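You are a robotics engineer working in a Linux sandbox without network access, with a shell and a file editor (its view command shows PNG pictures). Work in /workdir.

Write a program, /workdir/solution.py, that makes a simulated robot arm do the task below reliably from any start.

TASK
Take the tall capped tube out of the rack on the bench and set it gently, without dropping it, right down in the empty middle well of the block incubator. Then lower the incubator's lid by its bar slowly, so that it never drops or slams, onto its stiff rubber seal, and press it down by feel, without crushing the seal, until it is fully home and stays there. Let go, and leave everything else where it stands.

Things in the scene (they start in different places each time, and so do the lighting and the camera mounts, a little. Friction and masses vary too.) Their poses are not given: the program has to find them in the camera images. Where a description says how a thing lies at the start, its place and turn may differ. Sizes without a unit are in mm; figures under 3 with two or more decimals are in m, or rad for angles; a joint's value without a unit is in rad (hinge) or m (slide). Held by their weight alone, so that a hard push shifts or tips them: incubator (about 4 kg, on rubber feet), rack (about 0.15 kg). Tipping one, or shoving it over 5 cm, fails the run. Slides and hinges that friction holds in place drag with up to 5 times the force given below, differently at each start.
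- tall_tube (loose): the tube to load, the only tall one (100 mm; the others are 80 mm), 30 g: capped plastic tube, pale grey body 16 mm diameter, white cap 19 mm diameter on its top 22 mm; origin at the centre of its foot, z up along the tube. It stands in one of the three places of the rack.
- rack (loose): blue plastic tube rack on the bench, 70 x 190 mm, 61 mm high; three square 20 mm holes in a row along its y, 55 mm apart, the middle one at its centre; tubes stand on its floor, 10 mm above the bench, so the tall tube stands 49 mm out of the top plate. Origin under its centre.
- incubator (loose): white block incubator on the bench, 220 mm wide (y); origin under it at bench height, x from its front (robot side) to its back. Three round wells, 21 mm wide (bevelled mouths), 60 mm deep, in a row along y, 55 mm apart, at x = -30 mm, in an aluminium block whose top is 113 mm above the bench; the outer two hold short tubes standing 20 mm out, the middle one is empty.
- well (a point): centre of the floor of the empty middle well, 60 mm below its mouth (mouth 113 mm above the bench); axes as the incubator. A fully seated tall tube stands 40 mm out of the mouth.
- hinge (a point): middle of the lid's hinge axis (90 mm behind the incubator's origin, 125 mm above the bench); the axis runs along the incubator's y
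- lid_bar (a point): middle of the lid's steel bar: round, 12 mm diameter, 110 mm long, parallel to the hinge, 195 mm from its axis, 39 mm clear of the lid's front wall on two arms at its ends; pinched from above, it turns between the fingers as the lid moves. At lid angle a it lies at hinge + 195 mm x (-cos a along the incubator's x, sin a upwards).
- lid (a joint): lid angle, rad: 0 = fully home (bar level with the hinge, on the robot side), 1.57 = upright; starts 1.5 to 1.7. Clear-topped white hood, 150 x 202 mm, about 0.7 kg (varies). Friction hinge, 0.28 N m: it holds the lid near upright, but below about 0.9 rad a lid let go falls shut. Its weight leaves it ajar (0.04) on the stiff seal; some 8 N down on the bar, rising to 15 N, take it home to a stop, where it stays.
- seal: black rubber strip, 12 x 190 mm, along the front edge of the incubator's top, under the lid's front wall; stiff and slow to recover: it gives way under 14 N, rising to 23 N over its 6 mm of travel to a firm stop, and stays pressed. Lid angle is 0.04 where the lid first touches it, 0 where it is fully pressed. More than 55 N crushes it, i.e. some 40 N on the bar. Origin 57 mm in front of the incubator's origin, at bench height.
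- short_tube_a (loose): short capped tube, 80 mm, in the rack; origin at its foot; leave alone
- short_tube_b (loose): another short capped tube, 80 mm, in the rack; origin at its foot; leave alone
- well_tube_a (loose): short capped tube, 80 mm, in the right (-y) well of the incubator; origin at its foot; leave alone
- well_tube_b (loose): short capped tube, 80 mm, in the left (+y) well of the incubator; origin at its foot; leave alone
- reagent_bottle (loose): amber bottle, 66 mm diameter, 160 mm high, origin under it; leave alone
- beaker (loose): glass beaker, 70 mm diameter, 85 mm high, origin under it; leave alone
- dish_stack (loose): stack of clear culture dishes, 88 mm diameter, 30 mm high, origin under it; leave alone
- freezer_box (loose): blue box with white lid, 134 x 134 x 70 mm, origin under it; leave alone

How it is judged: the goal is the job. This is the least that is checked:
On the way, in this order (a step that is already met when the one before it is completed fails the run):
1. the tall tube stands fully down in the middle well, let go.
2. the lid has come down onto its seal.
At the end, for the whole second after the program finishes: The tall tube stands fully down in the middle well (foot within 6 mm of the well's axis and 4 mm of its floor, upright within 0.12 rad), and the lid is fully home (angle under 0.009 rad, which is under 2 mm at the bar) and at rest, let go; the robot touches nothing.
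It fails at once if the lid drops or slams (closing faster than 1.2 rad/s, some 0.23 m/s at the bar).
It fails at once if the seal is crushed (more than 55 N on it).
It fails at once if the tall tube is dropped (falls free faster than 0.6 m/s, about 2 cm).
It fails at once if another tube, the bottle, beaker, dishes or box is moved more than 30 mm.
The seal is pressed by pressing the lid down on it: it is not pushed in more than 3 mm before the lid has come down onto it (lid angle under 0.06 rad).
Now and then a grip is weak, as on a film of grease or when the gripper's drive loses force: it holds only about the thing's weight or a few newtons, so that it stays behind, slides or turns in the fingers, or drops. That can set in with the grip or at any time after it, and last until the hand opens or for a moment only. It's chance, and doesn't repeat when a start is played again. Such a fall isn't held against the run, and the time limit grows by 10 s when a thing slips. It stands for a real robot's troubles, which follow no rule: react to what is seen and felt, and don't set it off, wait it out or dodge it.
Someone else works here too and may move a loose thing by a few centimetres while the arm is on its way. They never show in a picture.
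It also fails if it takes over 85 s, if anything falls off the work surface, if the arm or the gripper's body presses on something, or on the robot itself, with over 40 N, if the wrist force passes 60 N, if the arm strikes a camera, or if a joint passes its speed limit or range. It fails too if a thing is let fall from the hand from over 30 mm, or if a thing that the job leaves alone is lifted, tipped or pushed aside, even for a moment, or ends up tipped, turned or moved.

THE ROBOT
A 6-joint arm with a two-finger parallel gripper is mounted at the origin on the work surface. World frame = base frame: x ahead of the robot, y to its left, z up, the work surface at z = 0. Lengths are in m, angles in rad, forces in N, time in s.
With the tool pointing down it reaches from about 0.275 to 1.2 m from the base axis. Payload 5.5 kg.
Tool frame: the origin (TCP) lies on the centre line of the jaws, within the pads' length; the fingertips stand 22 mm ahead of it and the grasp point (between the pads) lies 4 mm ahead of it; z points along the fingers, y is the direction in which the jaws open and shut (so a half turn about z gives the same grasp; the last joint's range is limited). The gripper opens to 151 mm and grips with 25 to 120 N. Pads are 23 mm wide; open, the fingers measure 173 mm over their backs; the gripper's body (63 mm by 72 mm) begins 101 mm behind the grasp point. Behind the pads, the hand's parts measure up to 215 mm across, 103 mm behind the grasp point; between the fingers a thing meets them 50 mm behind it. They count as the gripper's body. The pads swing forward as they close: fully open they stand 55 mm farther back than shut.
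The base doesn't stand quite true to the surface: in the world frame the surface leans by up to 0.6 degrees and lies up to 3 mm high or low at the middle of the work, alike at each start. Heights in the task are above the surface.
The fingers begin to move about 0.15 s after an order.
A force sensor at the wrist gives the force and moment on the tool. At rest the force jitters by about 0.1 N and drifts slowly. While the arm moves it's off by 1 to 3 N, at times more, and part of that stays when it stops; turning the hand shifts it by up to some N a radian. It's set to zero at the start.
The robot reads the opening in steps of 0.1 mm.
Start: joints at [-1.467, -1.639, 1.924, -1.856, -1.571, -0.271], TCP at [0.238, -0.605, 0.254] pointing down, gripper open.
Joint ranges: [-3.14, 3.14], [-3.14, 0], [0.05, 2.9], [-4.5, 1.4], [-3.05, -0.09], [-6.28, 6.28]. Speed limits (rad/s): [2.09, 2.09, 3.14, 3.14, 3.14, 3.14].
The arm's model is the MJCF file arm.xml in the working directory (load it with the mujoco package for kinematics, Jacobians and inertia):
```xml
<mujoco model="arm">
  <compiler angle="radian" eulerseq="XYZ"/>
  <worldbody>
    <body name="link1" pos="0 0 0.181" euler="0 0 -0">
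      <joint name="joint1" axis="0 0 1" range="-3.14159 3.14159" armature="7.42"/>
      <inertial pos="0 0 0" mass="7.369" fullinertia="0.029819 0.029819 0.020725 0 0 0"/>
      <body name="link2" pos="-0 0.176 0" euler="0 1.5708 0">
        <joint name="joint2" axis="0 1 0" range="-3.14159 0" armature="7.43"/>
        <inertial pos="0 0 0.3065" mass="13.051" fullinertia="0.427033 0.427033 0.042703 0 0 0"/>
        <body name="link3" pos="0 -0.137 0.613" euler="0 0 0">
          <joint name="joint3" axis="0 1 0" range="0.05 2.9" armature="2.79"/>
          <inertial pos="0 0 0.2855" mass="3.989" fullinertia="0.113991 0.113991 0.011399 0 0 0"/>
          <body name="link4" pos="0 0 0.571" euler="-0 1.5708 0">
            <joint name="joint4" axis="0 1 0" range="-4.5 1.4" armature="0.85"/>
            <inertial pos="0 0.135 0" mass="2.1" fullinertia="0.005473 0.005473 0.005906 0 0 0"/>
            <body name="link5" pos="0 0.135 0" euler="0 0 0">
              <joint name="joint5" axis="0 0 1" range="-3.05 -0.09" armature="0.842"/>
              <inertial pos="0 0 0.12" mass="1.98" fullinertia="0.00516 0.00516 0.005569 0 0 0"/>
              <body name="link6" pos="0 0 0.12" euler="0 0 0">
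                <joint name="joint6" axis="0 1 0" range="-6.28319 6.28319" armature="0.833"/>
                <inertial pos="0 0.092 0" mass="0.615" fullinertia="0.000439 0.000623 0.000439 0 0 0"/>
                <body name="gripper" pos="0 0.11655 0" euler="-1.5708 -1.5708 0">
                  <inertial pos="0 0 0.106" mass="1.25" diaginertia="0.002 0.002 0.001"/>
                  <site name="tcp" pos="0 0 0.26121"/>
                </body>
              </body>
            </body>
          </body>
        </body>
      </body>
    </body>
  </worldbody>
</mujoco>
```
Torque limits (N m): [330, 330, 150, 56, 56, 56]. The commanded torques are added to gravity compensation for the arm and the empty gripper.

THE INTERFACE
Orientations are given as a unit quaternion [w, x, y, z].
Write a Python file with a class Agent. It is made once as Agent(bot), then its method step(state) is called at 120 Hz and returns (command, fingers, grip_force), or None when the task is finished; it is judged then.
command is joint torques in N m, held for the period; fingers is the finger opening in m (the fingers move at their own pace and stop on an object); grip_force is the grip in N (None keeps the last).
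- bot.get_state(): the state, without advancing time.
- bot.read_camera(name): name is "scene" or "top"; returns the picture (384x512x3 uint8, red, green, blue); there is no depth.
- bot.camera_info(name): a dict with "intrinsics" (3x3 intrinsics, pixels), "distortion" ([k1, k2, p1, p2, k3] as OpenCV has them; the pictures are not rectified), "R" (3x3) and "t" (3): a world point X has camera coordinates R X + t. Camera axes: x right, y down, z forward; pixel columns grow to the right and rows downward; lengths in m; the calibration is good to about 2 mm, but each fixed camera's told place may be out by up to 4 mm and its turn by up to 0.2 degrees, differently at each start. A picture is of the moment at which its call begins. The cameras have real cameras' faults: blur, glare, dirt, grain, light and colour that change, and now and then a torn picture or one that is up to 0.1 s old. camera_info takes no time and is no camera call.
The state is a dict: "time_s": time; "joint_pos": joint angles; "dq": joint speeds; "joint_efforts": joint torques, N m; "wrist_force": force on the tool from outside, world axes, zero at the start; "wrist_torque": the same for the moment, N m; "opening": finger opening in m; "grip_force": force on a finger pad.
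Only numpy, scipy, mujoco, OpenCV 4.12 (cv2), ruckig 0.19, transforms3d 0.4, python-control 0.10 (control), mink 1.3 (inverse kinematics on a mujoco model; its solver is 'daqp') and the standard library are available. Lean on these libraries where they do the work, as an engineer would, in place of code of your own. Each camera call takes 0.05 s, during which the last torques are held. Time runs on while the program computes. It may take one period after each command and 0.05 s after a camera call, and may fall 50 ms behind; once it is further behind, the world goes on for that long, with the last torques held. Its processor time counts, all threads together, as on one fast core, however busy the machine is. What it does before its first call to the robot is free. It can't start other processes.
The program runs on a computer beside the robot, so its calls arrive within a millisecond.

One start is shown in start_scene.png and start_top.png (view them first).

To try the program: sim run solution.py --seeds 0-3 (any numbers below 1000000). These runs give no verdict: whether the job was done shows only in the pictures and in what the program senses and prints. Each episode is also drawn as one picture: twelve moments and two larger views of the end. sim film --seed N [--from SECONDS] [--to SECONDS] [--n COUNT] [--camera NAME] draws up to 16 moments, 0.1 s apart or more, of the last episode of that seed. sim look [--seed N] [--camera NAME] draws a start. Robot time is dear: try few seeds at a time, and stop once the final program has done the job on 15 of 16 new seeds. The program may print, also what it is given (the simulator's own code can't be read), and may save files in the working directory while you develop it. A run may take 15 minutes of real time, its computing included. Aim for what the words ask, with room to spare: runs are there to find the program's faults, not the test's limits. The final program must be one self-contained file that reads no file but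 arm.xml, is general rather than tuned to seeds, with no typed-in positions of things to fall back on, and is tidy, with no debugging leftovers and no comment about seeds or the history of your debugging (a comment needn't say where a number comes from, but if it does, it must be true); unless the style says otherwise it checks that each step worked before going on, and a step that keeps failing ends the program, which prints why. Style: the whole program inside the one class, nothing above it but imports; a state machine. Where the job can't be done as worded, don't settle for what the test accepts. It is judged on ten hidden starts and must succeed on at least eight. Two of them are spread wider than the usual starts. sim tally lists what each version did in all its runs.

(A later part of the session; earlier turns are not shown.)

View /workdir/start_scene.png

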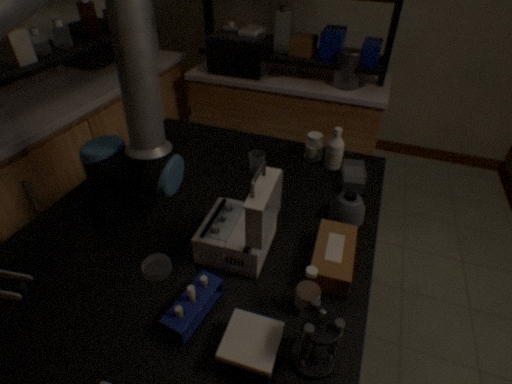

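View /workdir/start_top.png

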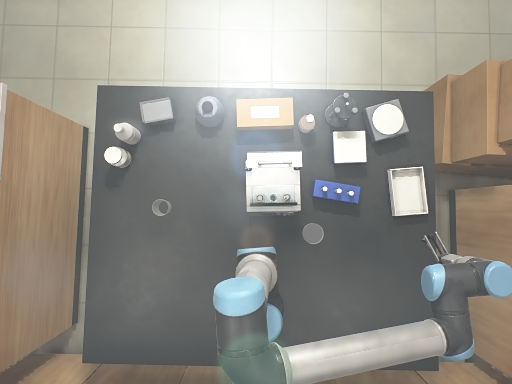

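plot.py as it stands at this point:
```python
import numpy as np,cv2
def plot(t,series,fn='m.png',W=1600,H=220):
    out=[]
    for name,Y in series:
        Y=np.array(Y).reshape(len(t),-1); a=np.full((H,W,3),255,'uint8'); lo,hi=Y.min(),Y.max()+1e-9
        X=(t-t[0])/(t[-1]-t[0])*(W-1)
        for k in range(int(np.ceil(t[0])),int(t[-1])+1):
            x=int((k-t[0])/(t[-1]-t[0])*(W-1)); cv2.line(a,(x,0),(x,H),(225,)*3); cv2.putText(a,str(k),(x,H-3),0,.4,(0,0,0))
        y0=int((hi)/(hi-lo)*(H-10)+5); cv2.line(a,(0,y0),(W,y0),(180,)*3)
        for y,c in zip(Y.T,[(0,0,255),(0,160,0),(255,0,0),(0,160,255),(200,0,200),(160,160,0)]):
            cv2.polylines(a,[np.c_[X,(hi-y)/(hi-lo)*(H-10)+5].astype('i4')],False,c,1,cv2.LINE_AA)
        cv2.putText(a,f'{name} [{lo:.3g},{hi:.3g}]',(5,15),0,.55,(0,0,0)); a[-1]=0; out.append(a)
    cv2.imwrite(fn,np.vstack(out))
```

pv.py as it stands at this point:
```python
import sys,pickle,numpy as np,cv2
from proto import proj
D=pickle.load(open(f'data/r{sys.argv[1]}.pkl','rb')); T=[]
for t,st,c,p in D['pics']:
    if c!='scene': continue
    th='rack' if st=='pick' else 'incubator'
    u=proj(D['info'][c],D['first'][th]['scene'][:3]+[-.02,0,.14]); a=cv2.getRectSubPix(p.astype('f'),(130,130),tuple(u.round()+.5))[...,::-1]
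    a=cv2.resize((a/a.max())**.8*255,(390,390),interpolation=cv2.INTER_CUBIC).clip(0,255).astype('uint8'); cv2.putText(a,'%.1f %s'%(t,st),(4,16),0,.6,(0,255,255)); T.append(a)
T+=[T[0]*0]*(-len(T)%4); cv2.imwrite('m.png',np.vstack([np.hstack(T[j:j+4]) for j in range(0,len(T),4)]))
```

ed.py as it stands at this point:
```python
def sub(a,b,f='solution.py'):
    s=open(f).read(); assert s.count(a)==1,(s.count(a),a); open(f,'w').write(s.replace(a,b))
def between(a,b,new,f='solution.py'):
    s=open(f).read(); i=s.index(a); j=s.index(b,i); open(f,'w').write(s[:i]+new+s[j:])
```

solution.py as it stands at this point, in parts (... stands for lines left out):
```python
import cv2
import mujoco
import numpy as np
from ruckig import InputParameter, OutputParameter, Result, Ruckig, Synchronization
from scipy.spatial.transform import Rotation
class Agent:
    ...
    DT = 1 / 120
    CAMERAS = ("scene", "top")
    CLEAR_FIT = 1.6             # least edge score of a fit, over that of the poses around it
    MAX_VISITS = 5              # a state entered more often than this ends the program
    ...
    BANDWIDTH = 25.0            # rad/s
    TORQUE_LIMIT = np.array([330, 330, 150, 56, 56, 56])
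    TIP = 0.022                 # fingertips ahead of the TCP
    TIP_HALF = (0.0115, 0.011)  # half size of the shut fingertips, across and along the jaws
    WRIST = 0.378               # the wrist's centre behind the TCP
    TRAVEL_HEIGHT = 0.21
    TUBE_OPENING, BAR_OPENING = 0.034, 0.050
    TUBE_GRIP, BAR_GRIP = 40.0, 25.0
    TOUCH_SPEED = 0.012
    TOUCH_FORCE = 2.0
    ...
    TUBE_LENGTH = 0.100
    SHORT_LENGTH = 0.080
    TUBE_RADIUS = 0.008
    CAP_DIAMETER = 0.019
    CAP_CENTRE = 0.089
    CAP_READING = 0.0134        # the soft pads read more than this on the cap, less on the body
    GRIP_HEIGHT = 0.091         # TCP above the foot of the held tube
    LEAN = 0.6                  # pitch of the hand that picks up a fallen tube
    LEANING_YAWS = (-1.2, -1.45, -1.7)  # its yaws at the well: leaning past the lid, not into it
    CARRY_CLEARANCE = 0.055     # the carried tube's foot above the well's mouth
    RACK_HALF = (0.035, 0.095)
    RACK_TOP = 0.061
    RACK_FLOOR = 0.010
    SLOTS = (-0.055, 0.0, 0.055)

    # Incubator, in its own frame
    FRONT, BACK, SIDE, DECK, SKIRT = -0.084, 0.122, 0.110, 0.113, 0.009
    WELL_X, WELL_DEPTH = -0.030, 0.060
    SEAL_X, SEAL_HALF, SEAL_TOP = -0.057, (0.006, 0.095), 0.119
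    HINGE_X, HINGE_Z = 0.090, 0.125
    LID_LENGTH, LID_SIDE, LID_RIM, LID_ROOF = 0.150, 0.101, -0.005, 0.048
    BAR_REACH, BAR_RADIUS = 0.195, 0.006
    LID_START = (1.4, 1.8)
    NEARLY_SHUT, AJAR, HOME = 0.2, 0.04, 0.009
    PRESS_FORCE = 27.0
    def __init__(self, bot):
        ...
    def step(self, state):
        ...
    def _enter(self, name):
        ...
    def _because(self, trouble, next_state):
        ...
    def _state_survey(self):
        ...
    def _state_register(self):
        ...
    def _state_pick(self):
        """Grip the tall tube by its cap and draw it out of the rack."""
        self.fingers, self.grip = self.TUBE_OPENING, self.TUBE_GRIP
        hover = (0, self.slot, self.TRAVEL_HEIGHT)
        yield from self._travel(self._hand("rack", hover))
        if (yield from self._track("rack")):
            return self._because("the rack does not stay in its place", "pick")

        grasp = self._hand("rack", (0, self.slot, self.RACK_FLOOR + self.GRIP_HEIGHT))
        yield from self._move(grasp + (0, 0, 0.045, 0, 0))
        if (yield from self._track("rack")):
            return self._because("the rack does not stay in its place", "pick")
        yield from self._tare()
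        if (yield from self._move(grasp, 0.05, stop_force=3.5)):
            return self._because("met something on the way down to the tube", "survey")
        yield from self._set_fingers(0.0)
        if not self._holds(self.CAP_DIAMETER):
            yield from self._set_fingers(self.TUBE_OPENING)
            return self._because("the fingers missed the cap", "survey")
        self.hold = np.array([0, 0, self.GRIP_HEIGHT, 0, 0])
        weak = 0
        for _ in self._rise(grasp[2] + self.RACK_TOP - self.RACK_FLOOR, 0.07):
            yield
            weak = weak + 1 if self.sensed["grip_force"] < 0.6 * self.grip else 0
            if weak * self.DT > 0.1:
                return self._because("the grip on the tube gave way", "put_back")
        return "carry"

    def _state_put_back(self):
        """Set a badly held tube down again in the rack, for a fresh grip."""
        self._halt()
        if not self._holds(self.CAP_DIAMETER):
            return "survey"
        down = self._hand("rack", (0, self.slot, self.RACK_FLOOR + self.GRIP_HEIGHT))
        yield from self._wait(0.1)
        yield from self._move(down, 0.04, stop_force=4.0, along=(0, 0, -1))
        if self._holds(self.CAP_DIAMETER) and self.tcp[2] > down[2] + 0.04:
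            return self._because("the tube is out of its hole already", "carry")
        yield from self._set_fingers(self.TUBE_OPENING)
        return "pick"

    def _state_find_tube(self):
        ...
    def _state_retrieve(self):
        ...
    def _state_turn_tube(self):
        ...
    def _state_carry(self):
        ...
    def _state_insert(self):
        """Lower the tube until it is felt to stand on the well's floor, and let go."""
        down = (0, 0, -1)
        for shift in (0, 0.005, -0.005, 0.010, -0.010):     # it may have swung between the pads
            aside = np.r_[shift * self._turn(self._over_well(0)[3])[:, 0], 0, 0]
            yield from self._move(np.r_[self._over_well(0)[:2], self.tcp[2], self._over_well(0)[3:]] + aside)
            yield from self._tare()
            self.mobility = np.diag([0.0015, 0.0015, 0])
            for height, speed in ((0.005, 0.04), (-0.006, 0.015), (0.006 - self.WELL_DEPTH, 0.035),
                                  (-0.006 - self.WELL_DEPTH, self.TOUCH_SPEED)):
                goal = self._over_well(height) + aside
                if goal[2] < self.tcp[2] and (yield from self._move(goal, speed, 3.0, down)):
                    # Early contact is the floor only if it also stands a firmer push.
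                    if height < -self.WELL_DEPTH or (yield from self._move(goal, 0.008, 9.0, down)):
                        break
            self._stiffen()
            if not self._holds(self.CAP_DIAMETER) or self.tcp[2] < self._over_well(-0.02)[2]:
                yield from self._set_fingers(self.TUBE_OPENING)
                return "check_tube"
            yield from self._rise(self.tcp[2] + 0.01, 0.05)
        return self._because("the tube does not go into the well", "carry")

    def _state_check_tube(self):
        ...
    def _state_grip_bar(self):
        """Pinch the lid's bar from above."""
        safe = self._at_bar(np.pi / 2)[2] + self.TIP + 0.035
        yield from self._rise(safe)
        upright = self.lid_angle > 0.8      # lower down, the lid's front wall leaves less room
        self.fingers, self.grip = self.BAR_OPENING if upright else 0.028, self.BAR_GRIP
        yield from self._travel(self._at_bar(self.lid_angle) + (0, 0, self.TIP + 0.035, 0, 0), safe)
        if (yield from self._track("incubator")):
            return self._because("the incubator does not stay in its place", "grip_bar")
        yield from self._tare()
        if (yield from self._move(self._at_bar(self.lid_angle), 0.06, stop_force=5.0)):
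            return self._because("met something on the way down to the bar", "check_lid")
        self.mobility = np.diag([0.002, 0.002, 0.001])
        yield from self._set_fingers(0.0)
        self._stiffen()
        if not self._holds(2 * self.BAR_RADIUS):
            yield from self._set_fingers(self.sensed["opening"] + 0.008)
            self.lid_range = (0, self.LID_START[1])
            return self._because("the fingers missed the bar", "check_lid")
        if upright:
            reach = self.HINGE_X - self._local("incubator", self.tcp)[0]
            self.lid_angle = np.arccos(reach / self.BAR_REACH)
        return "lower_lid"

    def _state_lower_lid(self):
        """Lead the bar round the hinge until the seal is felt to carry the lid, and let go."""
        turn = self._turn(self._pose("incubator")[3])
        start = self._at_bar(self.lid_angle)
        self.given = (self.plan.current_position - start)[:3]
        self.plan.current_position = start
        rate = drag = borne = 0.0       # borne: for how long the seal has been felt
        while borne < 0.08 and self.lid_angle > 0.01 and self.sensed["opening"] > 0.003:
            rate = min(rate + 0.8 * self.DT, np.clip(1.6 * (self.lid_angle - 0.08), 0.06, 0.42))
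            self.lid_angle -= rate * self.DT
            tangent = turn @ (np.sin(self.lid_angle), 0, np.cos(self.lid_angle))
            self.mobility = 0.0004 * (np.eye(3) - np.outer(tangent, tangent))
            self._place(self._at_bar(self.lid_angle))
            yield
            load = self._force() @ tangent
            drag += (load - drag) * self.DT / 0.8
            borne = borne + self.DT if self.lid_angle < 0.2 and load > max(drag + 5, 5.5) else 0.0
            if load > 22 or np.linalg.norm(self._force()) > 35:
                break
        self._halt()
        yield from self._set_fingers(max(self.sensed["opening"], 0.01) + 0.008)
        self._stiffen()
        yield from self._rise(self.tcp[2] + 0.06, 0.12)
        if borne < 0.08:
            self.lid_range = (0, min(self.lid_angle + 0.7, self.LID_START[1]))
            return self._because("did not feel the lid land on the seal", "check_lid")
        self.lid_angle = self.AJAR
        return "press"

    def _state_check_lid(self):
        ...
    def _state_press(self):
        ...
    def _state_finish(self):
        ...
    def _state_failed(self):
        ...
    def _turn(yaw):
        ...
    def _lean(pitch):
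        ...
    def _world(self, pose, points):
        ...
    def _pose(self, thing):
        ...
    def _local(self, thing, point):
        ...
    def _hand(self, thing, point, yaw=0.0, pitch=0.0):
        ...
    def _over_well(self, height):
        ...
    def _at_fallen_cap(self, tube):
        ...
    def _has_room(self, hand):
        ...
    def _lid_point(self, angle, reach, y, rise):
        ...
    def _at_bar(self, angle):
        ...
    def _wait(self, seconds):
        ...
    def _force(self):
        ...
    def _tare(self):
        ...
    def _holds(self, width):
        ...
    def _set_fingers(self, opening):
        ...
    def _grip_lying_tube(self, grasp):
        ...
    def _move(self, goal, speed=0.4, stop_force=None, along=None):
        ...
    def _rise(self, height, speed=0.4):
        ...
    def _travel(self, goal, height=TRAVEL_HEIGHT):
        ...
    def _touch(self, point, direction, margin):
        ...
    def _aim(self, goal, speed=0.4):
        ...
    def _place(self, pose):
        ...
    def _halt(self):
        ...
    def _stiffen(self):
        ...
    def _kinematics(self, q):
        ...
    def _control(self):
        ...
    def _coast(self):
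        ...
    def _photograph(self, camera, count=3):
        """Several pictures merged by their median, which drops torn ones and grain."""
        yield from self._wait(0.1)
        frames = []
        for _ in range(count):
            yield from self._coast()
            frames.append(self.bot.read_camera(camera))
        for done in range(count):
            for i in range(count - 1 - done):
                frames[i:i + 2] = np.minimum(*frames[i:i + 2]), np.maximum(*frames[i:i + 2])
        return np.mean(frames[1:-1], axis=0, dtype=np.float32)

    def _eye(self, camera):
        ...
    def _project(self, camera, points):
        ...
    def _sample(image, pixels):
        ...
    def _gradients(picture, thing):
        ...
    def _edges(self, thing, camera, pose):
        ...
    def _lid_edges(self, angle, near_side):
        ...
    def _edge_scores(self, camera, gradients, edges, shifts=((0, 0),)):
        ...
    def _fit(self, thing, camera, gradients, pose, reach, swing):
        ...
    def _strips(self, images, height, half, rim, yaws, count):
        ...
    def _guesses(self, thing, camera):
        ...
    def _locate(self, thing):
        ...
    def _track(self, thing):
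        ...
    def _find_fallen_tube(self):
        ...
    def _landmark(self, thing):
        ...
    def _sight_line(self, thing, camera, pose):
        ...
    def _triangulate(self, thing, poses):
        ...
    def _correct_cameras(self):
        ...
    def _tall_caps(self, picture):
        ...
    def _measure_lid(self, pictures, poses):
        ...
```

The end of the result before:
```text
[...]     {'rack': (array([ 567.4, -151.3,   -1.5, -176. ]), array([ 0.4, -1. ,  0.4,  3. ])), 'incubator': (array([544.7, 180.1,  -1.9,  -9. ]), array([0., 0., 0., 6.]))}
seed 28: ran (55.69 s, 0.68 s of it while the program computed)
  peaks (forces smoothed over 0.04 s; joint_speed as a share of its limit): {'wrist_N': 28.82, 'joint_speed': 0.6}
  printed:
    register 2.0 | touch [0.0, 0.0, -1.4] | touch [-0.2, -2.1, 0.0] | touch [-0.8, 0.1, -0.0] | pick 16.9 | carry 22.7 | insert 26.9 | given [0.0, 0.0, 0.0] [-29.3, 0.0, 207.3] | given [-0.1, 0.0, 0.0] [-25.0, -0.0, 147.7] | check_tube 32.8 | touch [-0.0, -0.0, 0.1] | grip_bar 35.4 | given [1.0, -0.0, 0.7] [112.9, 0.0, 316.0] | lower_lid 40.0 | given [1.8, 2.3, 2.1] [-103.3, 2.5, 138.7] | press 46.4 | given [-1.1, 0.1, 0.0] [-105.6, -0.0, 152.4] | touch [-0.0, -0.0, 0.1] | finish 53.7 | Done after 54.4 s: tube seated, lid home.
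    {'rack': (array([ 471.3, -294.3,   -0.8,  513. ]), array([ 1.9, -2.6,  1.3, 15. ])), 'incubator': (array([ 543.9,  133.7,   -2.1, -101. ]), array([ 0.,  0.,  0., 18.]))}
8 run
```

```bash
cd /workdir; cat > pl2.py <<'E'
import sys,pickle,numpy as np,cv2; from plot import plot
o=[]
for a in sys.argv[1:]:
    i,t0,t1=a.split(':'); L=pickle.load(open(f'data/r{i}.pkl','rb'))['L']; L=L[(L[:,0]>float(t0))&(L[:,0]<float(t1))]
    plot(L[:,0],[(i+' F',L[:,4:7]),('open,grip,z/5',np.c_[L[:,7].clip(0,.05)*1e3,L[:,8],L[:,3]*200])],'p.png',H=190); o.append(cv2.imread('p.png'))
cv2.imwrite('p.png',np.vstack(o))
E
python pl2.py 21:21:30 25:20:29 28:20:33 2:52:71; python pv.py 28
```

View /workdir/p.png

View /workdir/m.png

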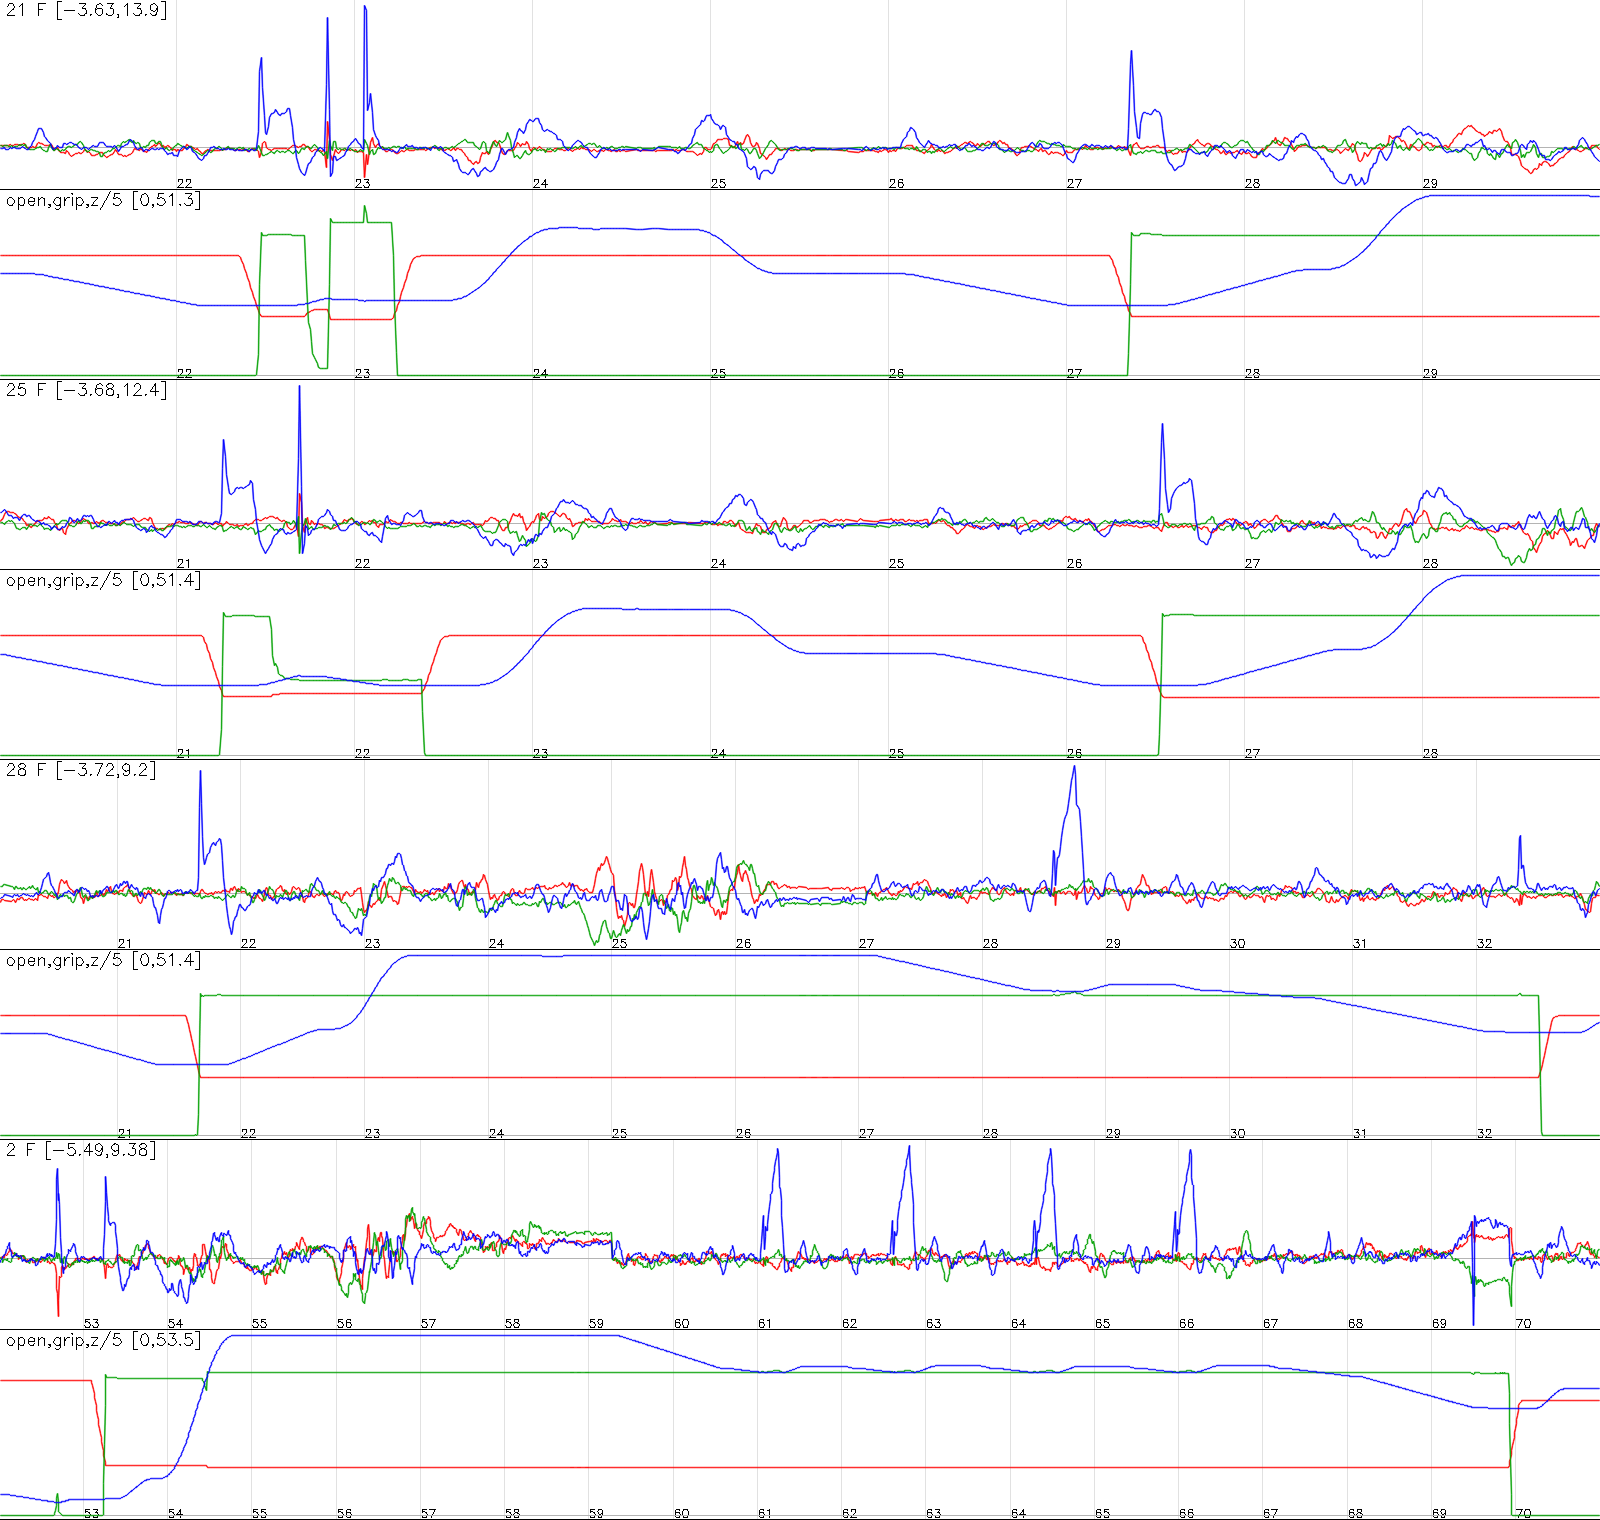

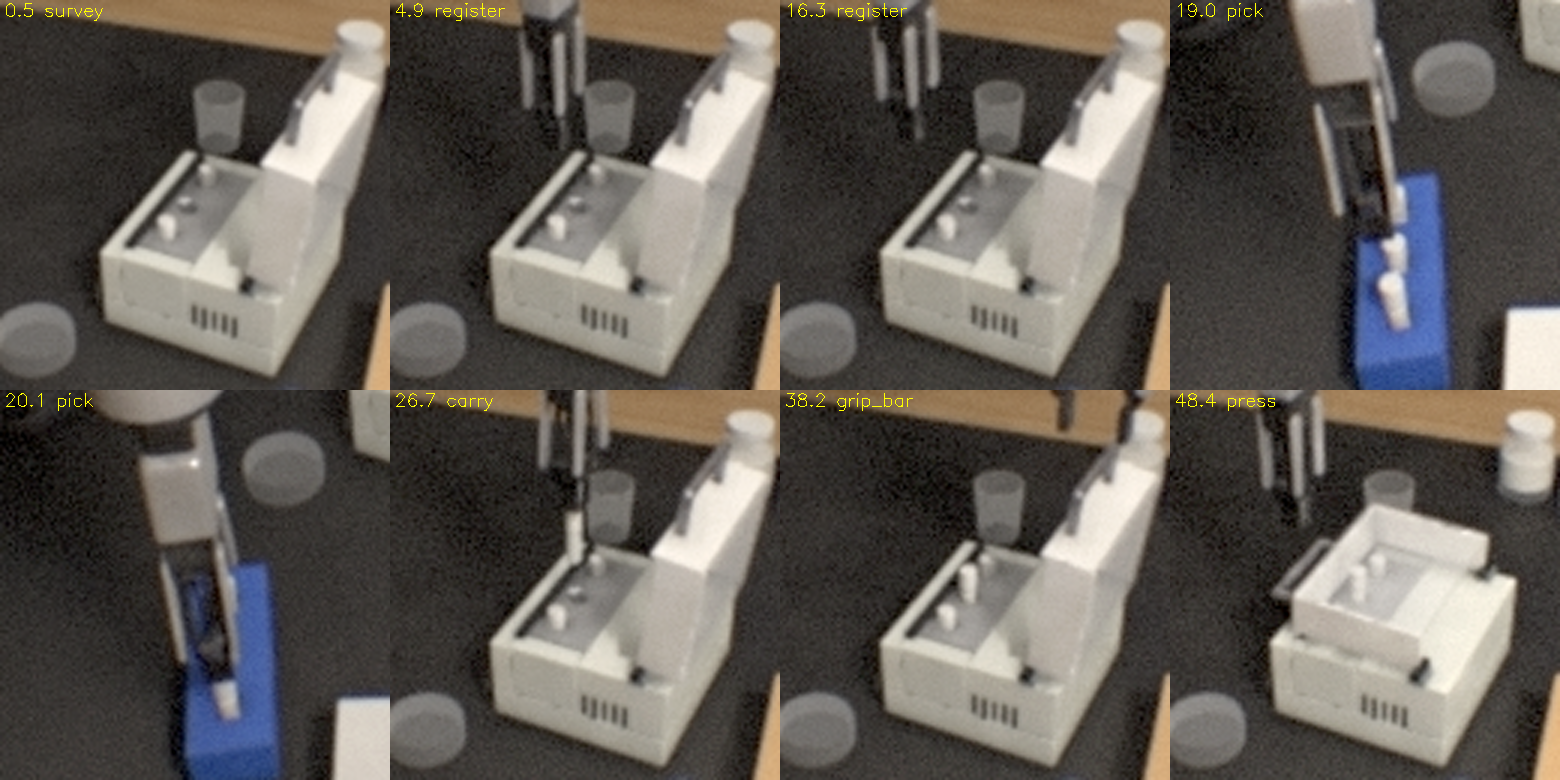

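```bash
cd /workdir; cat > e11.py <<'E'
from ed import *
sub('''        self._halt()
        if not self._holds(self.CAP_DIAMETER):
            return "survey"''','''        if not self._holds(self.CAP_DIAMETER):
            return "survey"''')
sub('''        yield from self._wait(0.1)
        yield from self._move(down, 0.04, stop_force=4.0, along''','''        yield from self._move(down, 0.03, stop_force=5.0, along''')
between('        down = (0, 0, -1)\n        for shift','            self._stiffen()\n            if not self._holds(self.CAP','''        down = (0, 0, -1)
        for shift in self.WELL_SEARCH:
            mouth = self._over_well(0)
            mouth[:2] += self._turn(mouth[3])[:2, :2] @ shift
            yield from self._move(np.r_[mouth[:2], self.tcp[2], mouth[3:]])
            yield from self._tare()
            self.mobility = np.diag([0.0015, 0.0015, 0])
            for height, speed in ((0.006, 0.04), (-0.004, 0.015), (0.007 - self.WELL_DEPTH, 0.035),
                                  (-0.005 - self.WELL_DEPTH, self.TOUCH_SPEED)):
                goal = mouth + (0, 0, height, 0, 0)
                if goal[2] < self.tcp[2] and (yield from self._move(goal, speed, 3.0, down)):
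                    if (yield from self._move(goal, 0.008, 7.0, down)):     # firm, not just rubbing
                        break
''')
sub('''    SEAL_X, SEAL_HALF''','''    # Where to try for the well, in the hand's axes: mostly in the plane in which the tube can swing.
    WELL_SEARCH = 0.005 * np.array([(0, 0), (1, 0), (-1, 0), (2, 0), (-2, 0), (0, 1), (0, -1),
                                    (3, 0), (-3, 0), (1, 1), (-1, 1), (-1, -1), (1, -1)])
    SEAL_X, SEAL_HALF''')
E
python e11.py; cat > scanlid.py <<'E'
import pickle,numpy as np,glob,sys
for i in sys.argv[1:]:
    D=pickle.load(open(f'data/r{i}.pkl','rb')); L=D['L']; m={k[0]:k[1] for k in D['marks']}
    if 'lower_lid' not in m: continue
    S=L[(L[:,0]>m['lower_lid']+.1)&(L[:,0]<m['press']-1.1)]; v=np.linalg.norm(S[6:,1:4]-S[:-6,1:4],axis=1)/(S[6:,0]-S[:-6,0])
    print(i,'grip min %.1f open %.1f-%.1f Fmax %.1f rate %.2f'%(S[:,8].min(),S[:,7].min()*1e3,S[:,7].max()*1e3,np.linalg.norm(S[:,4:7],axis=1).max(),v.max()/.195))
E
python scanlid.py 2 3 $(seq 8 28); sed -n 300,680p solution.py
```

```bash
cd /workdir; sim run solution.py --seeds 100-107
```

```text
2 grip min 24.3 open 10.1-10.4 Fmax 8.3 rate 0.43
3 grip min 24.3 open 10.0-10.4 Fmax 9.3 rate 0.43
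8 grip min 0.0 open 9.9-18.0 Fmax 10.0 rate 0.44
9 grip min 0.0 open 9.9-17.8 Fmax 10.3 rate 0.43
10 grip min 0.0 open 9.9-18.0 Fmax 8.3 rate 0.43
11 grip min 0.0 open 9.9-18.0 Fmax 9.8 rate 0.43
12 grip min 24.3 open 10.0-10.4 Fmax 13.8 rate 0.43
13 grip min 0.0 open 10.1-18.0 Fmax 9.4 rate 0.43
14 grip min 0.0 open 10.0-18.0 Fmax 7.4 rate 0.43
15 grip min 0.0 open 10.0-17.8 Fmax 7.6 rate 0.43
16 grip min 0.0 open 10.0-18.0 Fmax 6.9 rate 0.43
17 grip min 0.0 open 10.0-17.8 Fmax 7.4 rate 0.43
18 grip min 0.0 open 10.0-18.0 Fmax 11.0 rate 0.43
19 grip min 0.0 open 10.0-17.7 Fmax 9.8 rate 0.43
20 grip min 0.0 open 10.0-18.0 Fmax 6.7 rate 0.43
21 grip min 24.3 open 10.1-10.4 Fmax 12.2 rate 0.43
22 grip min 24.4 open 10.0-10.4 Fmax 9.2 rate 0.43
23 grip min 0.0 open 10.0-17.7 Fmax 7.0 rate 0.43
24 grip min 24.4 open 10.0-10.4 Fmax 7.9 rate 0.43
25 grip min 24.3 open 10.1-10.5 Fmax 9.3 rate 0.44
26 grip min 24.4 open 10.1-10.4 Fmax 14.2 rate 0.44
27 grip min 24.3 open 10.1-10.4 Fmax 8.7 rate 0.44
28 grip min 24.3 open 10.0-10.4 Fmax 11.2 rate 0.43
            mouth[:2] += self._turn(mouth[3])[:2, :2] @ shift
            yield from self._move(np.r_[mouth[:2], self.tcp[2], mouth[3:]])
            yield from self._tare()
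            self.mobility = np.diag([0.0015, 0.0015, 0])
            for height, speed in ((0.006, 0.04), (-0.004, 0.015), (0.007 - self.WELL_DEPTH, 0.035),
                                  (-0.005 - self.WELL_DEPTH, self.TOUCH_SPEED)):
                goal = mouth + (0, 0, height, 0, 0)
                if goal[2] < self.tcp[2] and (yield from self._move(goal, speed, 3.0, down)):
                    if (yield from self._move(goal, 0.008, 7.0, down)):     # firm, not just rubbing
                        break
            self._stiffen()
            if not self._holds(self.CAP_DIAMETER) or self.tcp[2] < self._over_well(-0.02)[2]:
                yield from self._set_fingers(self.TUBE_OPENING)
                return "check_tube"
            yield from self._rise(self.tcp[2] + 0.01, 0.05)
        return self._because("the tube does not go into the well", "carry")

    def _state_check_tube(self):
        """Feel for the top of the cap: its height tells whether the tube is right down."""
        top = np.array([self.WELL_X, 0, self.DECK - self.WELL_DEPTH + self.TUBE_LENGTH + self.TIP])
        above = self._hand("incubator", top + (0, 0, 0.015))
        yield from self._rise(above[2], 0.12)
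        yield from self._move(above)
        yield from self._set_fingers(0.0)
        error = yield from self._touch(top, (0, 0, -1), 0.005)
        if error is None or abs(error[2]) > 0.003:
            return self._because("the tube does not stand in the well", "survey")
        return "grip_bar"

    def _state_grip_bar(self):
        """Pinch the lid's bar from above."""
        safe = self._at_bar(np.pi / 2)[2] + self.TIP + 0.035
        yield from self._rise(safe)
        upright = self.lid_angle > 0.8      # lower down, the lid's front wall leaves less room
        self.fingers, self.grip = self.BAR_OPENING if upright else 0.028, self.BAR_GRIP
        yield from self._travel(self._at_bar(self.lid_angle) + (0, 0, self.TIP + 0.035, 0, 0), safe)
        if (yield from self._track("incubator")):
            return self._because("the incubator does not stay in its place", "grip_bar")
        yield from self._tare()
        if (yield from self._move(self._at_bar(self.lid_angle), 0.06, stop_force=5.0)):
            return self._because("met something on the way down to the bar", "check_lid")
        self.mobility = np.diag([0.002, 0.002, 0.001])
        yield from self._set_fingers(0.0)
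        self._stiffen()
        if not self._holds(2 * self.BAR_RADIUS):
            yield from self._set_fingers(self.sensed["opening"] + 0.008)
            self.lid_range = (0, self.LID_START[1])
            return self._because("the fingers missed the bar", "check_lid")
        if upright:
            reach = self.HINGE_X - self._local("incubator", self.tcp)[0]
            self.lid_angle = np.arccos(reach / self.BAR_REACH)
        return "lower_lid"

    def _state_lower_lid(self):
        """Lead the bar round the hinge until the seal is felt to carry the lid, and let go."""
        turn = self._turn(self._pose("incubator")[3])
        start = self._at_bar(self.lid_angle)
        self.given = (self.plan.current_position - start)[:3]
        self.plan.current_position = start
        rate = drag = borne = 0.0       # borne: for how long the seal has been felt
        while borne < 0.08 and self.lid_angle > 0.01 and self.sensed["opening"] > 0.003:
            rate = min(rate + 0.8 * self.DT, np.clip(1.6 * (self.lid_angle - 0.08), 0.06, 0.42))
            self.lid_angle -= rate * self.DT
            tangent = turn @ (np.sin(self.lid_angle), 0, np.cos(self.lid_angle))
            self.mobility = 0.0004 * (np.eye(3) - np.outer(tangent, tangent))
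            self._place(self._at_bar(self.lid_angle))
            yield
            load = self._force() @ tangent
            drag += (load - drag) * self.DT / 0.8
            borne = borne + self.DT if self.lid_angle < 0.2 and load > max(drag + 5, 5.5) else 0.0
            if load > 22 or np.linalg.norm(self._force()) > 35:
                break
        self._halt()
        yield from self._set_fingers(max(self.sensed["opening"], 0.01) + 0.008)
        self._stiffen()
        yield from self._rise(self.tcp[2] + 0.06, 0.12)
        if borne < 0.08:
            self.lid_range = (0, min(self.lid_angle + 0.7, self.LID_START[1]))
            return self._because("did not feel the lid land on the seal", "check_lid")
        self.lid_angle = self.AJAR
        return "press"

    def _state_check_lid(self):
        """Look how far open the lid is."""
        yield from self._rise(self.tcp[2] + 0.06)
        picture = yield from self._photograph("scene", 5)
        self.lid_angle = self._measure_lid({"scene": picture}, {"scene": self.seen["incubator"]})
        return "grip_bar" if self.lid_angle > self.NEARLY_SHUT else "press"

    def _state_press(self):
        """Press on the bar with the shut fingertips until it stops, then feel that it stays."""
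        top = np.array([self.HINGE_X - self.BAR_REACH, 0, self.HINGE_Z + self.BAR_RADIUS + self.TIP])
        self.fingers, self.grip = 0.0, self.TUBE_GRIP
        yield from self._travel(self._hand("incubator", top + (0, 0, 0.06)))
        if (yield from self._track("incubator")):
            return self._because("the incubator does not stay in its place", "press")

        gap = self.BAR_REACH * max(self.lid_angle, self.AJAR) + 0.004
        yield from self._tare()
        yield from self._move(self._hand("incubator", top + (0, 0, gap)), 0.06, stop_force=5.0)
        beyond = self._hand("incubator", top - (0, 0, 0.006))
        self.mobility = np.diag([0.0005, 0.0005, 0])
        yield from self._move(beyond, 0.008, stop_force=12.0)
        stopped = yield from self._move(beyond, 0.004, self.PRESS_FORCE, along=(0, 0, -1))
        yield from self._wait(0.3)
        self._stiffen()
        yield from self._rise(self.tcp[2] + 0.004, 0.015)
        if not stopped:
            self.lid_range = (self.NEARLY_SHUT, self.LID_START[1])
            return self._because("found no bar to press on", "check_lid")
        error = yield from self._touch(top, (0, 0, -1), 0.004)
        if error is None or error[2] > 0.6 * self.HOME * self.BAR_REACH:
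            return self._because("the lid did not stay home", "press")
        return "finish"

    def _state_finish(self):
        yield from self._rise(self.tcp[2] + 0.08)
        print(f"Done after {self.sensed['time_s']:.1f} s: tube seated, lid home.")

    def _state_failed(self):
        self._stiffen()
        yield from self._wait(0.3)
        print("Giving up:", self.trouble)

    # ------------------------------------------------------------------ frames

    @staticmethod
    def _turn(yaw):
        cos, sin = np.cos(yaw), np.sin(yaw)
        return np.array([[cos, -sin, 0], [sin, cos, 0], [0, 0, 1]])

    @staticmethod
    def _lean(pitch):
        return Rotation.from_euler("y", pitch).as_matrix()

    def _world(self, pose, points):
        return np.asarray(points) @ self._turn(pose[3]).T + pose[:3]

    def _pose(self, thing):
        return self.seen[thing] + self.bias[thing]

    def _local(self, thing, point):
        pose = self._pose(thing)
        return (point - pose[:3]) @ self._turn(pose[3])

    def _hand(self, thing, point, yaw=0.0, pitch=0.0):
        """The hand pose at a point and yaw given in a thing's frame."""
        pose = self._pose(thing)
        return np.r_[self._world(pose, point), pose[3] + yaw, pitch]

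    def _over_well(self, height):
        """The hand pose that holds the tube's foot this far above the well's mouth."""
        return self._hand("incubator", self.hold[:3] + (self.WELL_X, 0, self.DECK + height), *self.hold[3:])

    def _at_fallen_cap(self, tube):
        cap = (self.CAP_CENTRE - self.TUBE_LENGTH / 2, 0, 0)
        return np.r_[self._world(tube, self._lean(self.LEAN) @ (0, 0, self.TIP) + cap), tube[3], self.LEAN]

    def _has_room(self, hand):
        """Whether a leaning hand pose is within reach, and clear of the rack, incubator and lid."""
        spine = self._world(hand, np.outer(np.linspace(0.04, self.WRIST, 20), self._lean(hand[4])[:, 2]))
        boxes = (("rack", (0, 0), self.RACK_HALF, self.RACK_FLOOR + self.SHORT_LENGTH),
                 ("incubator", ((self.FRONT + self.BACK) / 2, 0), ((self.BACK - self.FRONT) / 2, self.SIDE), self.DECK),
                 ("incubator", (self.HINGE_X + 0.025, 0), (0.04, self.LID_SIDE), self.HINGE_Z + self.BAR_REACH))
        girth = np.linspace(0.035, 0.07, 20)
        for thing, centre, half, top in boxes:
            points = self._local(thing, spine)
            beside = (np.abs(points[:, :2] - centre) - half).max(axis=1)
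            if np.any(np.maximum(beside, points[:, 2] - top) < girth):
                return False
        return 0.31 < np.linalg.norm(spine[-1, :2]) < 1.1

    def _lid_point(self, angle, reach, y, rise):
        cos, sin = np.cos(angle), np.sin(angle)
        return (self.HINGE_X - reach * cos + rise * sin, y, self.HINGE_Z + reach * sin + rise * cos)

    def _at_bar(self, angle):
        bar = self._lid_point(angle, self.BAR_REACH, 0, 0)
        return self._hand("incubator", np.add(bar, (0, 0, -0.004)), -np.pi / 2)

    # ------------------------------------------------------------------ actions

    def _wait(self, seconds):
        for _ in range(round(seconds / self.DT)):
            yield

    def _force(self):
        return self.raw_force - self.force_zero

    def _tare(self):
        yield from self._wait(0.05)
        readings = []
        for _ in range(10):
            readings.append(self.sensed["wrist_force"])
            yield
        self.force_zero = np.mean(readings, axis=0)

    def _holds(self, width):
        return 0.003 < self.sensed["opening"] < width + 0.003

    def _set_fingers(self, opening):
        """Orders an opening and waits until the fingers have come to rest."""
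        self.fingers = opening
        yield from self._wait(0.25)
        for _ in range(20):
            before = self.sensed["opening"]
            yield from self._wait(0.08)
            if abs(self.sensed["opening"] - before) < 0.00025:
                break

    def _grip_lying_tube(self, grasp):
        """Feels for what the tube lies on and shuts the fingers just above. Returns whether they hold it."""
        self.fingers, self.grip = self.TUBE_OPENING + 0.006, self.TUBE_GRIP
        above = grasp + (0, 0, 0.12, 0, 0)
        nearby = np.linalg.norm(grasp[:2] - self.tcp[:2]) < 0.12
        yield from self._travel(above, above[2] if nearby else self.TRAVEL_HEIGHT)
        yield from self._tare()
        if not (yield from self._move(grasp + (0, 0, 0.004, 0, 0), 0.15, stop_force=8.0)):
            yield from self._move(grasp - (0, 0, 0.02, 0, 0), 0.02, stop_force=4.0, along=(0, 0, -1))
        yield from self._rise(self.tcp[2] + 0.005)
        yield from self._set_fingers(0.0)
        if self._holds(self.CAP_DIAMETER):
            return True
        yield from self._set_fingers(self.TUBE_OPENING)
        return False

    def _move(self, goal, speed=0.4, stop_force=None, along=None):
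        """Moves in a straight line. Returns True if a force (against `along`) stopped it."""
        self._aim(goal, speed)
        while not self.arrived:
            yield
            force = self._force()
            load = np.linalg.norm(force) if along is None else -force @ along
            if stop_force is not None and load > stop_force:
                self._halt()
                return True
        return False

    def _rise(self, height, speed=0.4):
        goal = np.array(self.plan.current_position)
        goal[2] = max(goal[2], height)
        yield from self._move(goal, speed)

    def _travel(self, goal, height=TRAVEL_HEIGHT):
        """Goes up, across with the fingers pointing down, and down to the goal."""
        here = np.array(self.plan.current_position)
        if "incubator" in self.seen:
            path = self._local("incubator", np.linspace(here[:3], goal[:3], 30))
            near_lid = np.abs(path[:, :2] - (self.HINGE_X + 0.025, 0)) < (0.09, self.LID_SIDE + 0.07)
            if near_lid.all(axis=1).any():
                height = max(height, self.HINGE_Z + self.BAR_REACH + 0.05)
        yield from self._rise(height)
        yield from self._move(np.r_[self.plan.current_position[:4], 0])
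        yield from self._move(np.r_[goal[:2], max(height, goal[2]), goal[3], 0])
        yield from self._move(goal)

    def _touch(self, point, direction, margin):
        """Feels for contact within a margin of a TCP position in the incubator's frame.

        Returns the world offset from the expected to the felt contact, or None.
        """
        expected = self._hand("incubator", point)
        along = self._turn(expected[3]) @ direction
        stroke = np.r_[along, 0, 0]
        yield from self._tare()
        if (yield from self._move(expected - margin * stroke, 0.07, stop_force=6.0)):
            return None
        yield from self._tare()
        felt = yield from self._move(expected + margin * stroke, self.TOUCH_SPEED, self.TOUCH_FORCE, along)
        depth = (self.tcp - expected[:3]) @ along
        yield from self._move(expected + (depth - 0.004) * stroke)
        return depth * along if felt else None

    # ------------------------------------------------------------------ arm control

    def _aim(self, goal, speed=0.4):
        there = np.abs(goal - np.array(self.plan.current_position)) < 1e-5
        self.plan.target_position = np.where(there, self.plan.current_position, goal)
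        self.plan.max_velocity = [speed] * 3 + [1.9, 1.0]
        self.plan.max_acceleration = [1.2] * 3 + [5.0, 3.0]
        self.plan.max_jerk = [10.0] * 3 + [30.0, 20.0]
        self.arrived = there.all() and not any(self.plan.current_velocity)

    def _place(self, pose):
        """Sets the reference directly, for a path that is smooth already."""
        self.plan.current_velocity = np.clip((pose - self.plan.current_position) / self.DT, -0.15, 0.15)
        self.plan.current_position = pose
        self.arrived = True

    def _halt(self):
        self.plan.current_velocity = self.plan.current_acceleration = [0.0] * 5
        self.arrived = True

    def _stiffen(self):
        """Stops, and stays wherever the hand has given way to."""
        self.plan.current_position = np.r_[self.given, 0, 0] + self.plan.current_position
        self.mobility, self.given = np.zeros((3, 3)), np.zeros(3)
        self._halt()

    def _kinematics(self, q):
        self.data.qpos[:] = q
        mujoco.mj_kinematics(self.model, self.data)
        mujoco.mj_comPos(self.model, self.data)
        jacobian = np.zeros((6, 6))
        mujoco.mj_jacSite(self.model, self.data, jacobian[:3], jacobian[3:], 0)
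        return self.data.site_xpos[0].copy(), self.data.site_xmat[0].reshape(3, 3).copy(), jacobian

    def _control(self):
        """Computed-torque tracking of the reference, which gives way to force by `mobility`."""
        if self.coasting:
            return np.zeros(6)
        if not self.arrived:
            result = self.planner.update(self.plan, self.planned)
            self.planned.pass_to_input(self.plan)
            if result == Result.Finished:
                self._halt()
        force = self._force()
        self.given += self.mobility @ (force - np.clip(force, -0.6, 0.6)) * self.DT

        pose, rate = np.array(self.plan.current_position), self.plan.current_velocity
        wanted = Rotation.from_euler("xyz", (np.pi, pose[4], pose[3])).as_matrix()
        for _ in range(2):
            position, axes, jacobian = self._kinematics(self.q_ref)
            twist = np.r_[pose[:3] + self.given - position, cv2.Rodrigues(wanted @ axes.T)[0].ravel()]
            self.q_ref += np.linalg.solve(jacobian, twist)
        dq = np.linalg.solve(jacobian, np.r_[rate[:3], self._turn(pose[3]) @ (0, rate[4], rate[3])])
        ddq = np.clip((dq - self.dq_ref) / self.DT, -8, 8)
        self.dq_ref = dq

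        error = self.q_ref - self.sensed["joint_pos"]
        self.integral = np.clip(self.integral + 4 * error * self.DT, -0.01, 0.01)
        self.data.qpos[:], self.data.qvel[:] = self.sensed["joint_pos"], dq
        self.data.qacc[:] = (ddq + self.BANDWIDTH ** 2 * (error + self.integral)
                             + 1.7 * self.BANDWIDTH * (dq - self.sensed["dq"]))
        mujoco.mj_inverse(self.model, self.data)
        return np.clip(self.data.qfrc_inverse, -self.TORQUE_LIMIT, self.TORQUE_LIMIT)

    def _coast(self):
        """Settles the arm, then leaves it a torque that is safe to hold through a long call."""
        yield from self._wait(0.035)
        self.coasting = True
        yield

    # ------------------------------------------------------------------ vision

    def _photograph(self, camera, count=3):
        """Several pictures merged by their median, which drops torn ones and grain."""
        yield from self._wait(0.1)
        frames = []
        for _ in range(count):
            yield from self._coast()
            frames.append(self.bot.read_camera(camera))
        for done in range(count):
            for i in range(count - 1 - done):
                frames[i:i + 2] = np.minimum(*frames[i:i + 2]), np.maximum(*frames[i:i + 2])
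        return np.mean(frames[1:-1], axis=0, dtype=np.float32)

    def _eye(self, camera):
        return -self.cameras[camera]["R"].T @ self.cameras[camera]["t"]

    def _project(self, camera, points):
        info = self.cameras[camera]
        local = np.asarray(points) @ info["R"].T + info["t"]
        flat = local[..., :2] / local[..., 2:]
        r2 = flat[..., :1] ** 2 + flat[..., 1:] ** 2
        k1, k2, _, _, k3 = info["distortion"]
        flat *= 1 + r2 * (k1 + r2 * (k2 + r2 * k3))
        return (flat * np.diag(info["intrinsics"])[:2] + info["intrinsics"][:2, 2]).astype(np.float32)

    @staticmethod
    def _sample(image, pixels):
        return cv2.remap(image, pixels, None, cv2.INTER_LINEAR, borderMode=cv2.BORDER_REPLICATE)

    @staticmethod
    def _gradients(picture, thing):
        """Channels: d/du of brightness and blueness, then d/dv of both."""
        mix = np.array([[0.1 if thing == "rack" else 0.33] * 3, [-0.7, 0, 0.7]])
        smooth = cv2.GaussianBlur(cv2.transform(picture, mix), (0, 0), 0.6)
        return np.dstack([cv2.Scharr(smooth, -1, 1, 0), cv2.Scharr(smooth, -1, 0, 1)])

    def _edges(self, thing, camera, pose):
```

```text
seed 100: ran (52.95 s, 0.55 s of it while the program computed)
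  peaks (forces smoothed over 0.04 s; joint_speed as a share of its limit): {'wrist_N': 28.51, 'joint_speed': 0.6}
  printed:
    Done after 51.6 s: tube seated, lid home.
seed 101: ran (51.78 s, 0.57 s of it while the program computed)
  peaks (forces smoothed over 0.04 s; joint_speed as a share of its limit): {'wrist_N': 28.52, 'joint_speed': 0.61}
  printed:
    Done after 50.5 s: tube seated, lid home.
seed 102: ran (52.25 s, 0.5 s of it while the program computed)
  peaks (forces smoothed over 0.04 s; joint_speed as a share of its limit): {'wrist_N': 28.25, 'joint_speed': 0.6}
  printed:
    Done after 51.0 s: tube seated, lid home.
seed 103: ran (52.33 s, 0.54 s of it while the program computed)
  peaks (forces smoothed over 0.04 s; joint_speed as a share of its limit): {'wrist_N': 29.32, 'joint_speed': 0.62}
  printed:
    Done after 51.0 s: tube seated, lid home.
seed 104: ran (52.54 s, 0.57 s of it while the program computed)
  peaks (forces smoothed over 0.04 s; joint_speed as a share of its limit): {'wrist_N': 27.92, 'joint_speed': 0.61}
  printed:
    Done after 51.2 s: tube seated, lid home.
seed 105: ran (52.83 s, 0.57 s of it while the program computed)
  peaks (forces smoothed over 0.04 s; joint_speed as a share of its limit): {'wrist_N': 28.64, 'joint_speed': 0.61}
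  printed:
    Done after 51.5 s: tube seated, lid home.
seed 106: ran (51.98 s, 0.47 s of it while the program computed)
  peaks (forces smoothed over 0.04 s; joint_speed as a share of its limit): {'wrist_N': 27.68, 'joint_speed': 0.61}
  printed:
    Done after 50.7 s: tube seated, lid home.
seed 107: ran (52.4 s, 0.62 s of it while the program computed)
  peaks (forces smoothed over 0.04 s; joint_speed as a share of its limit): {'wrist_N': 27.99, 'joint_speed': 0.61}
  printed:
    Done after 51.1 s: tube seated, lid home.
seed 100 drawn, picture: /workdir/pics/film_53_100.png
seed 101 drawn, picture: /workdir/pics/film_53_101.png
seed 102 drawn, picture: /workdir/pics/film_53_102.png
seed 103 drawn, picture: /workdir/pics/film_53_103.png
seed 104 drawn, picture: /workdir/pics/film_53_104.png
seed 105 drawn, picture: /workdir/pics/film_53_105.png
seed 106 drawn, picture: /workdir/pics/film_53_106.png
seed 107 drawn, picture: /workdir/pics/film_53_107.png
8 run
```

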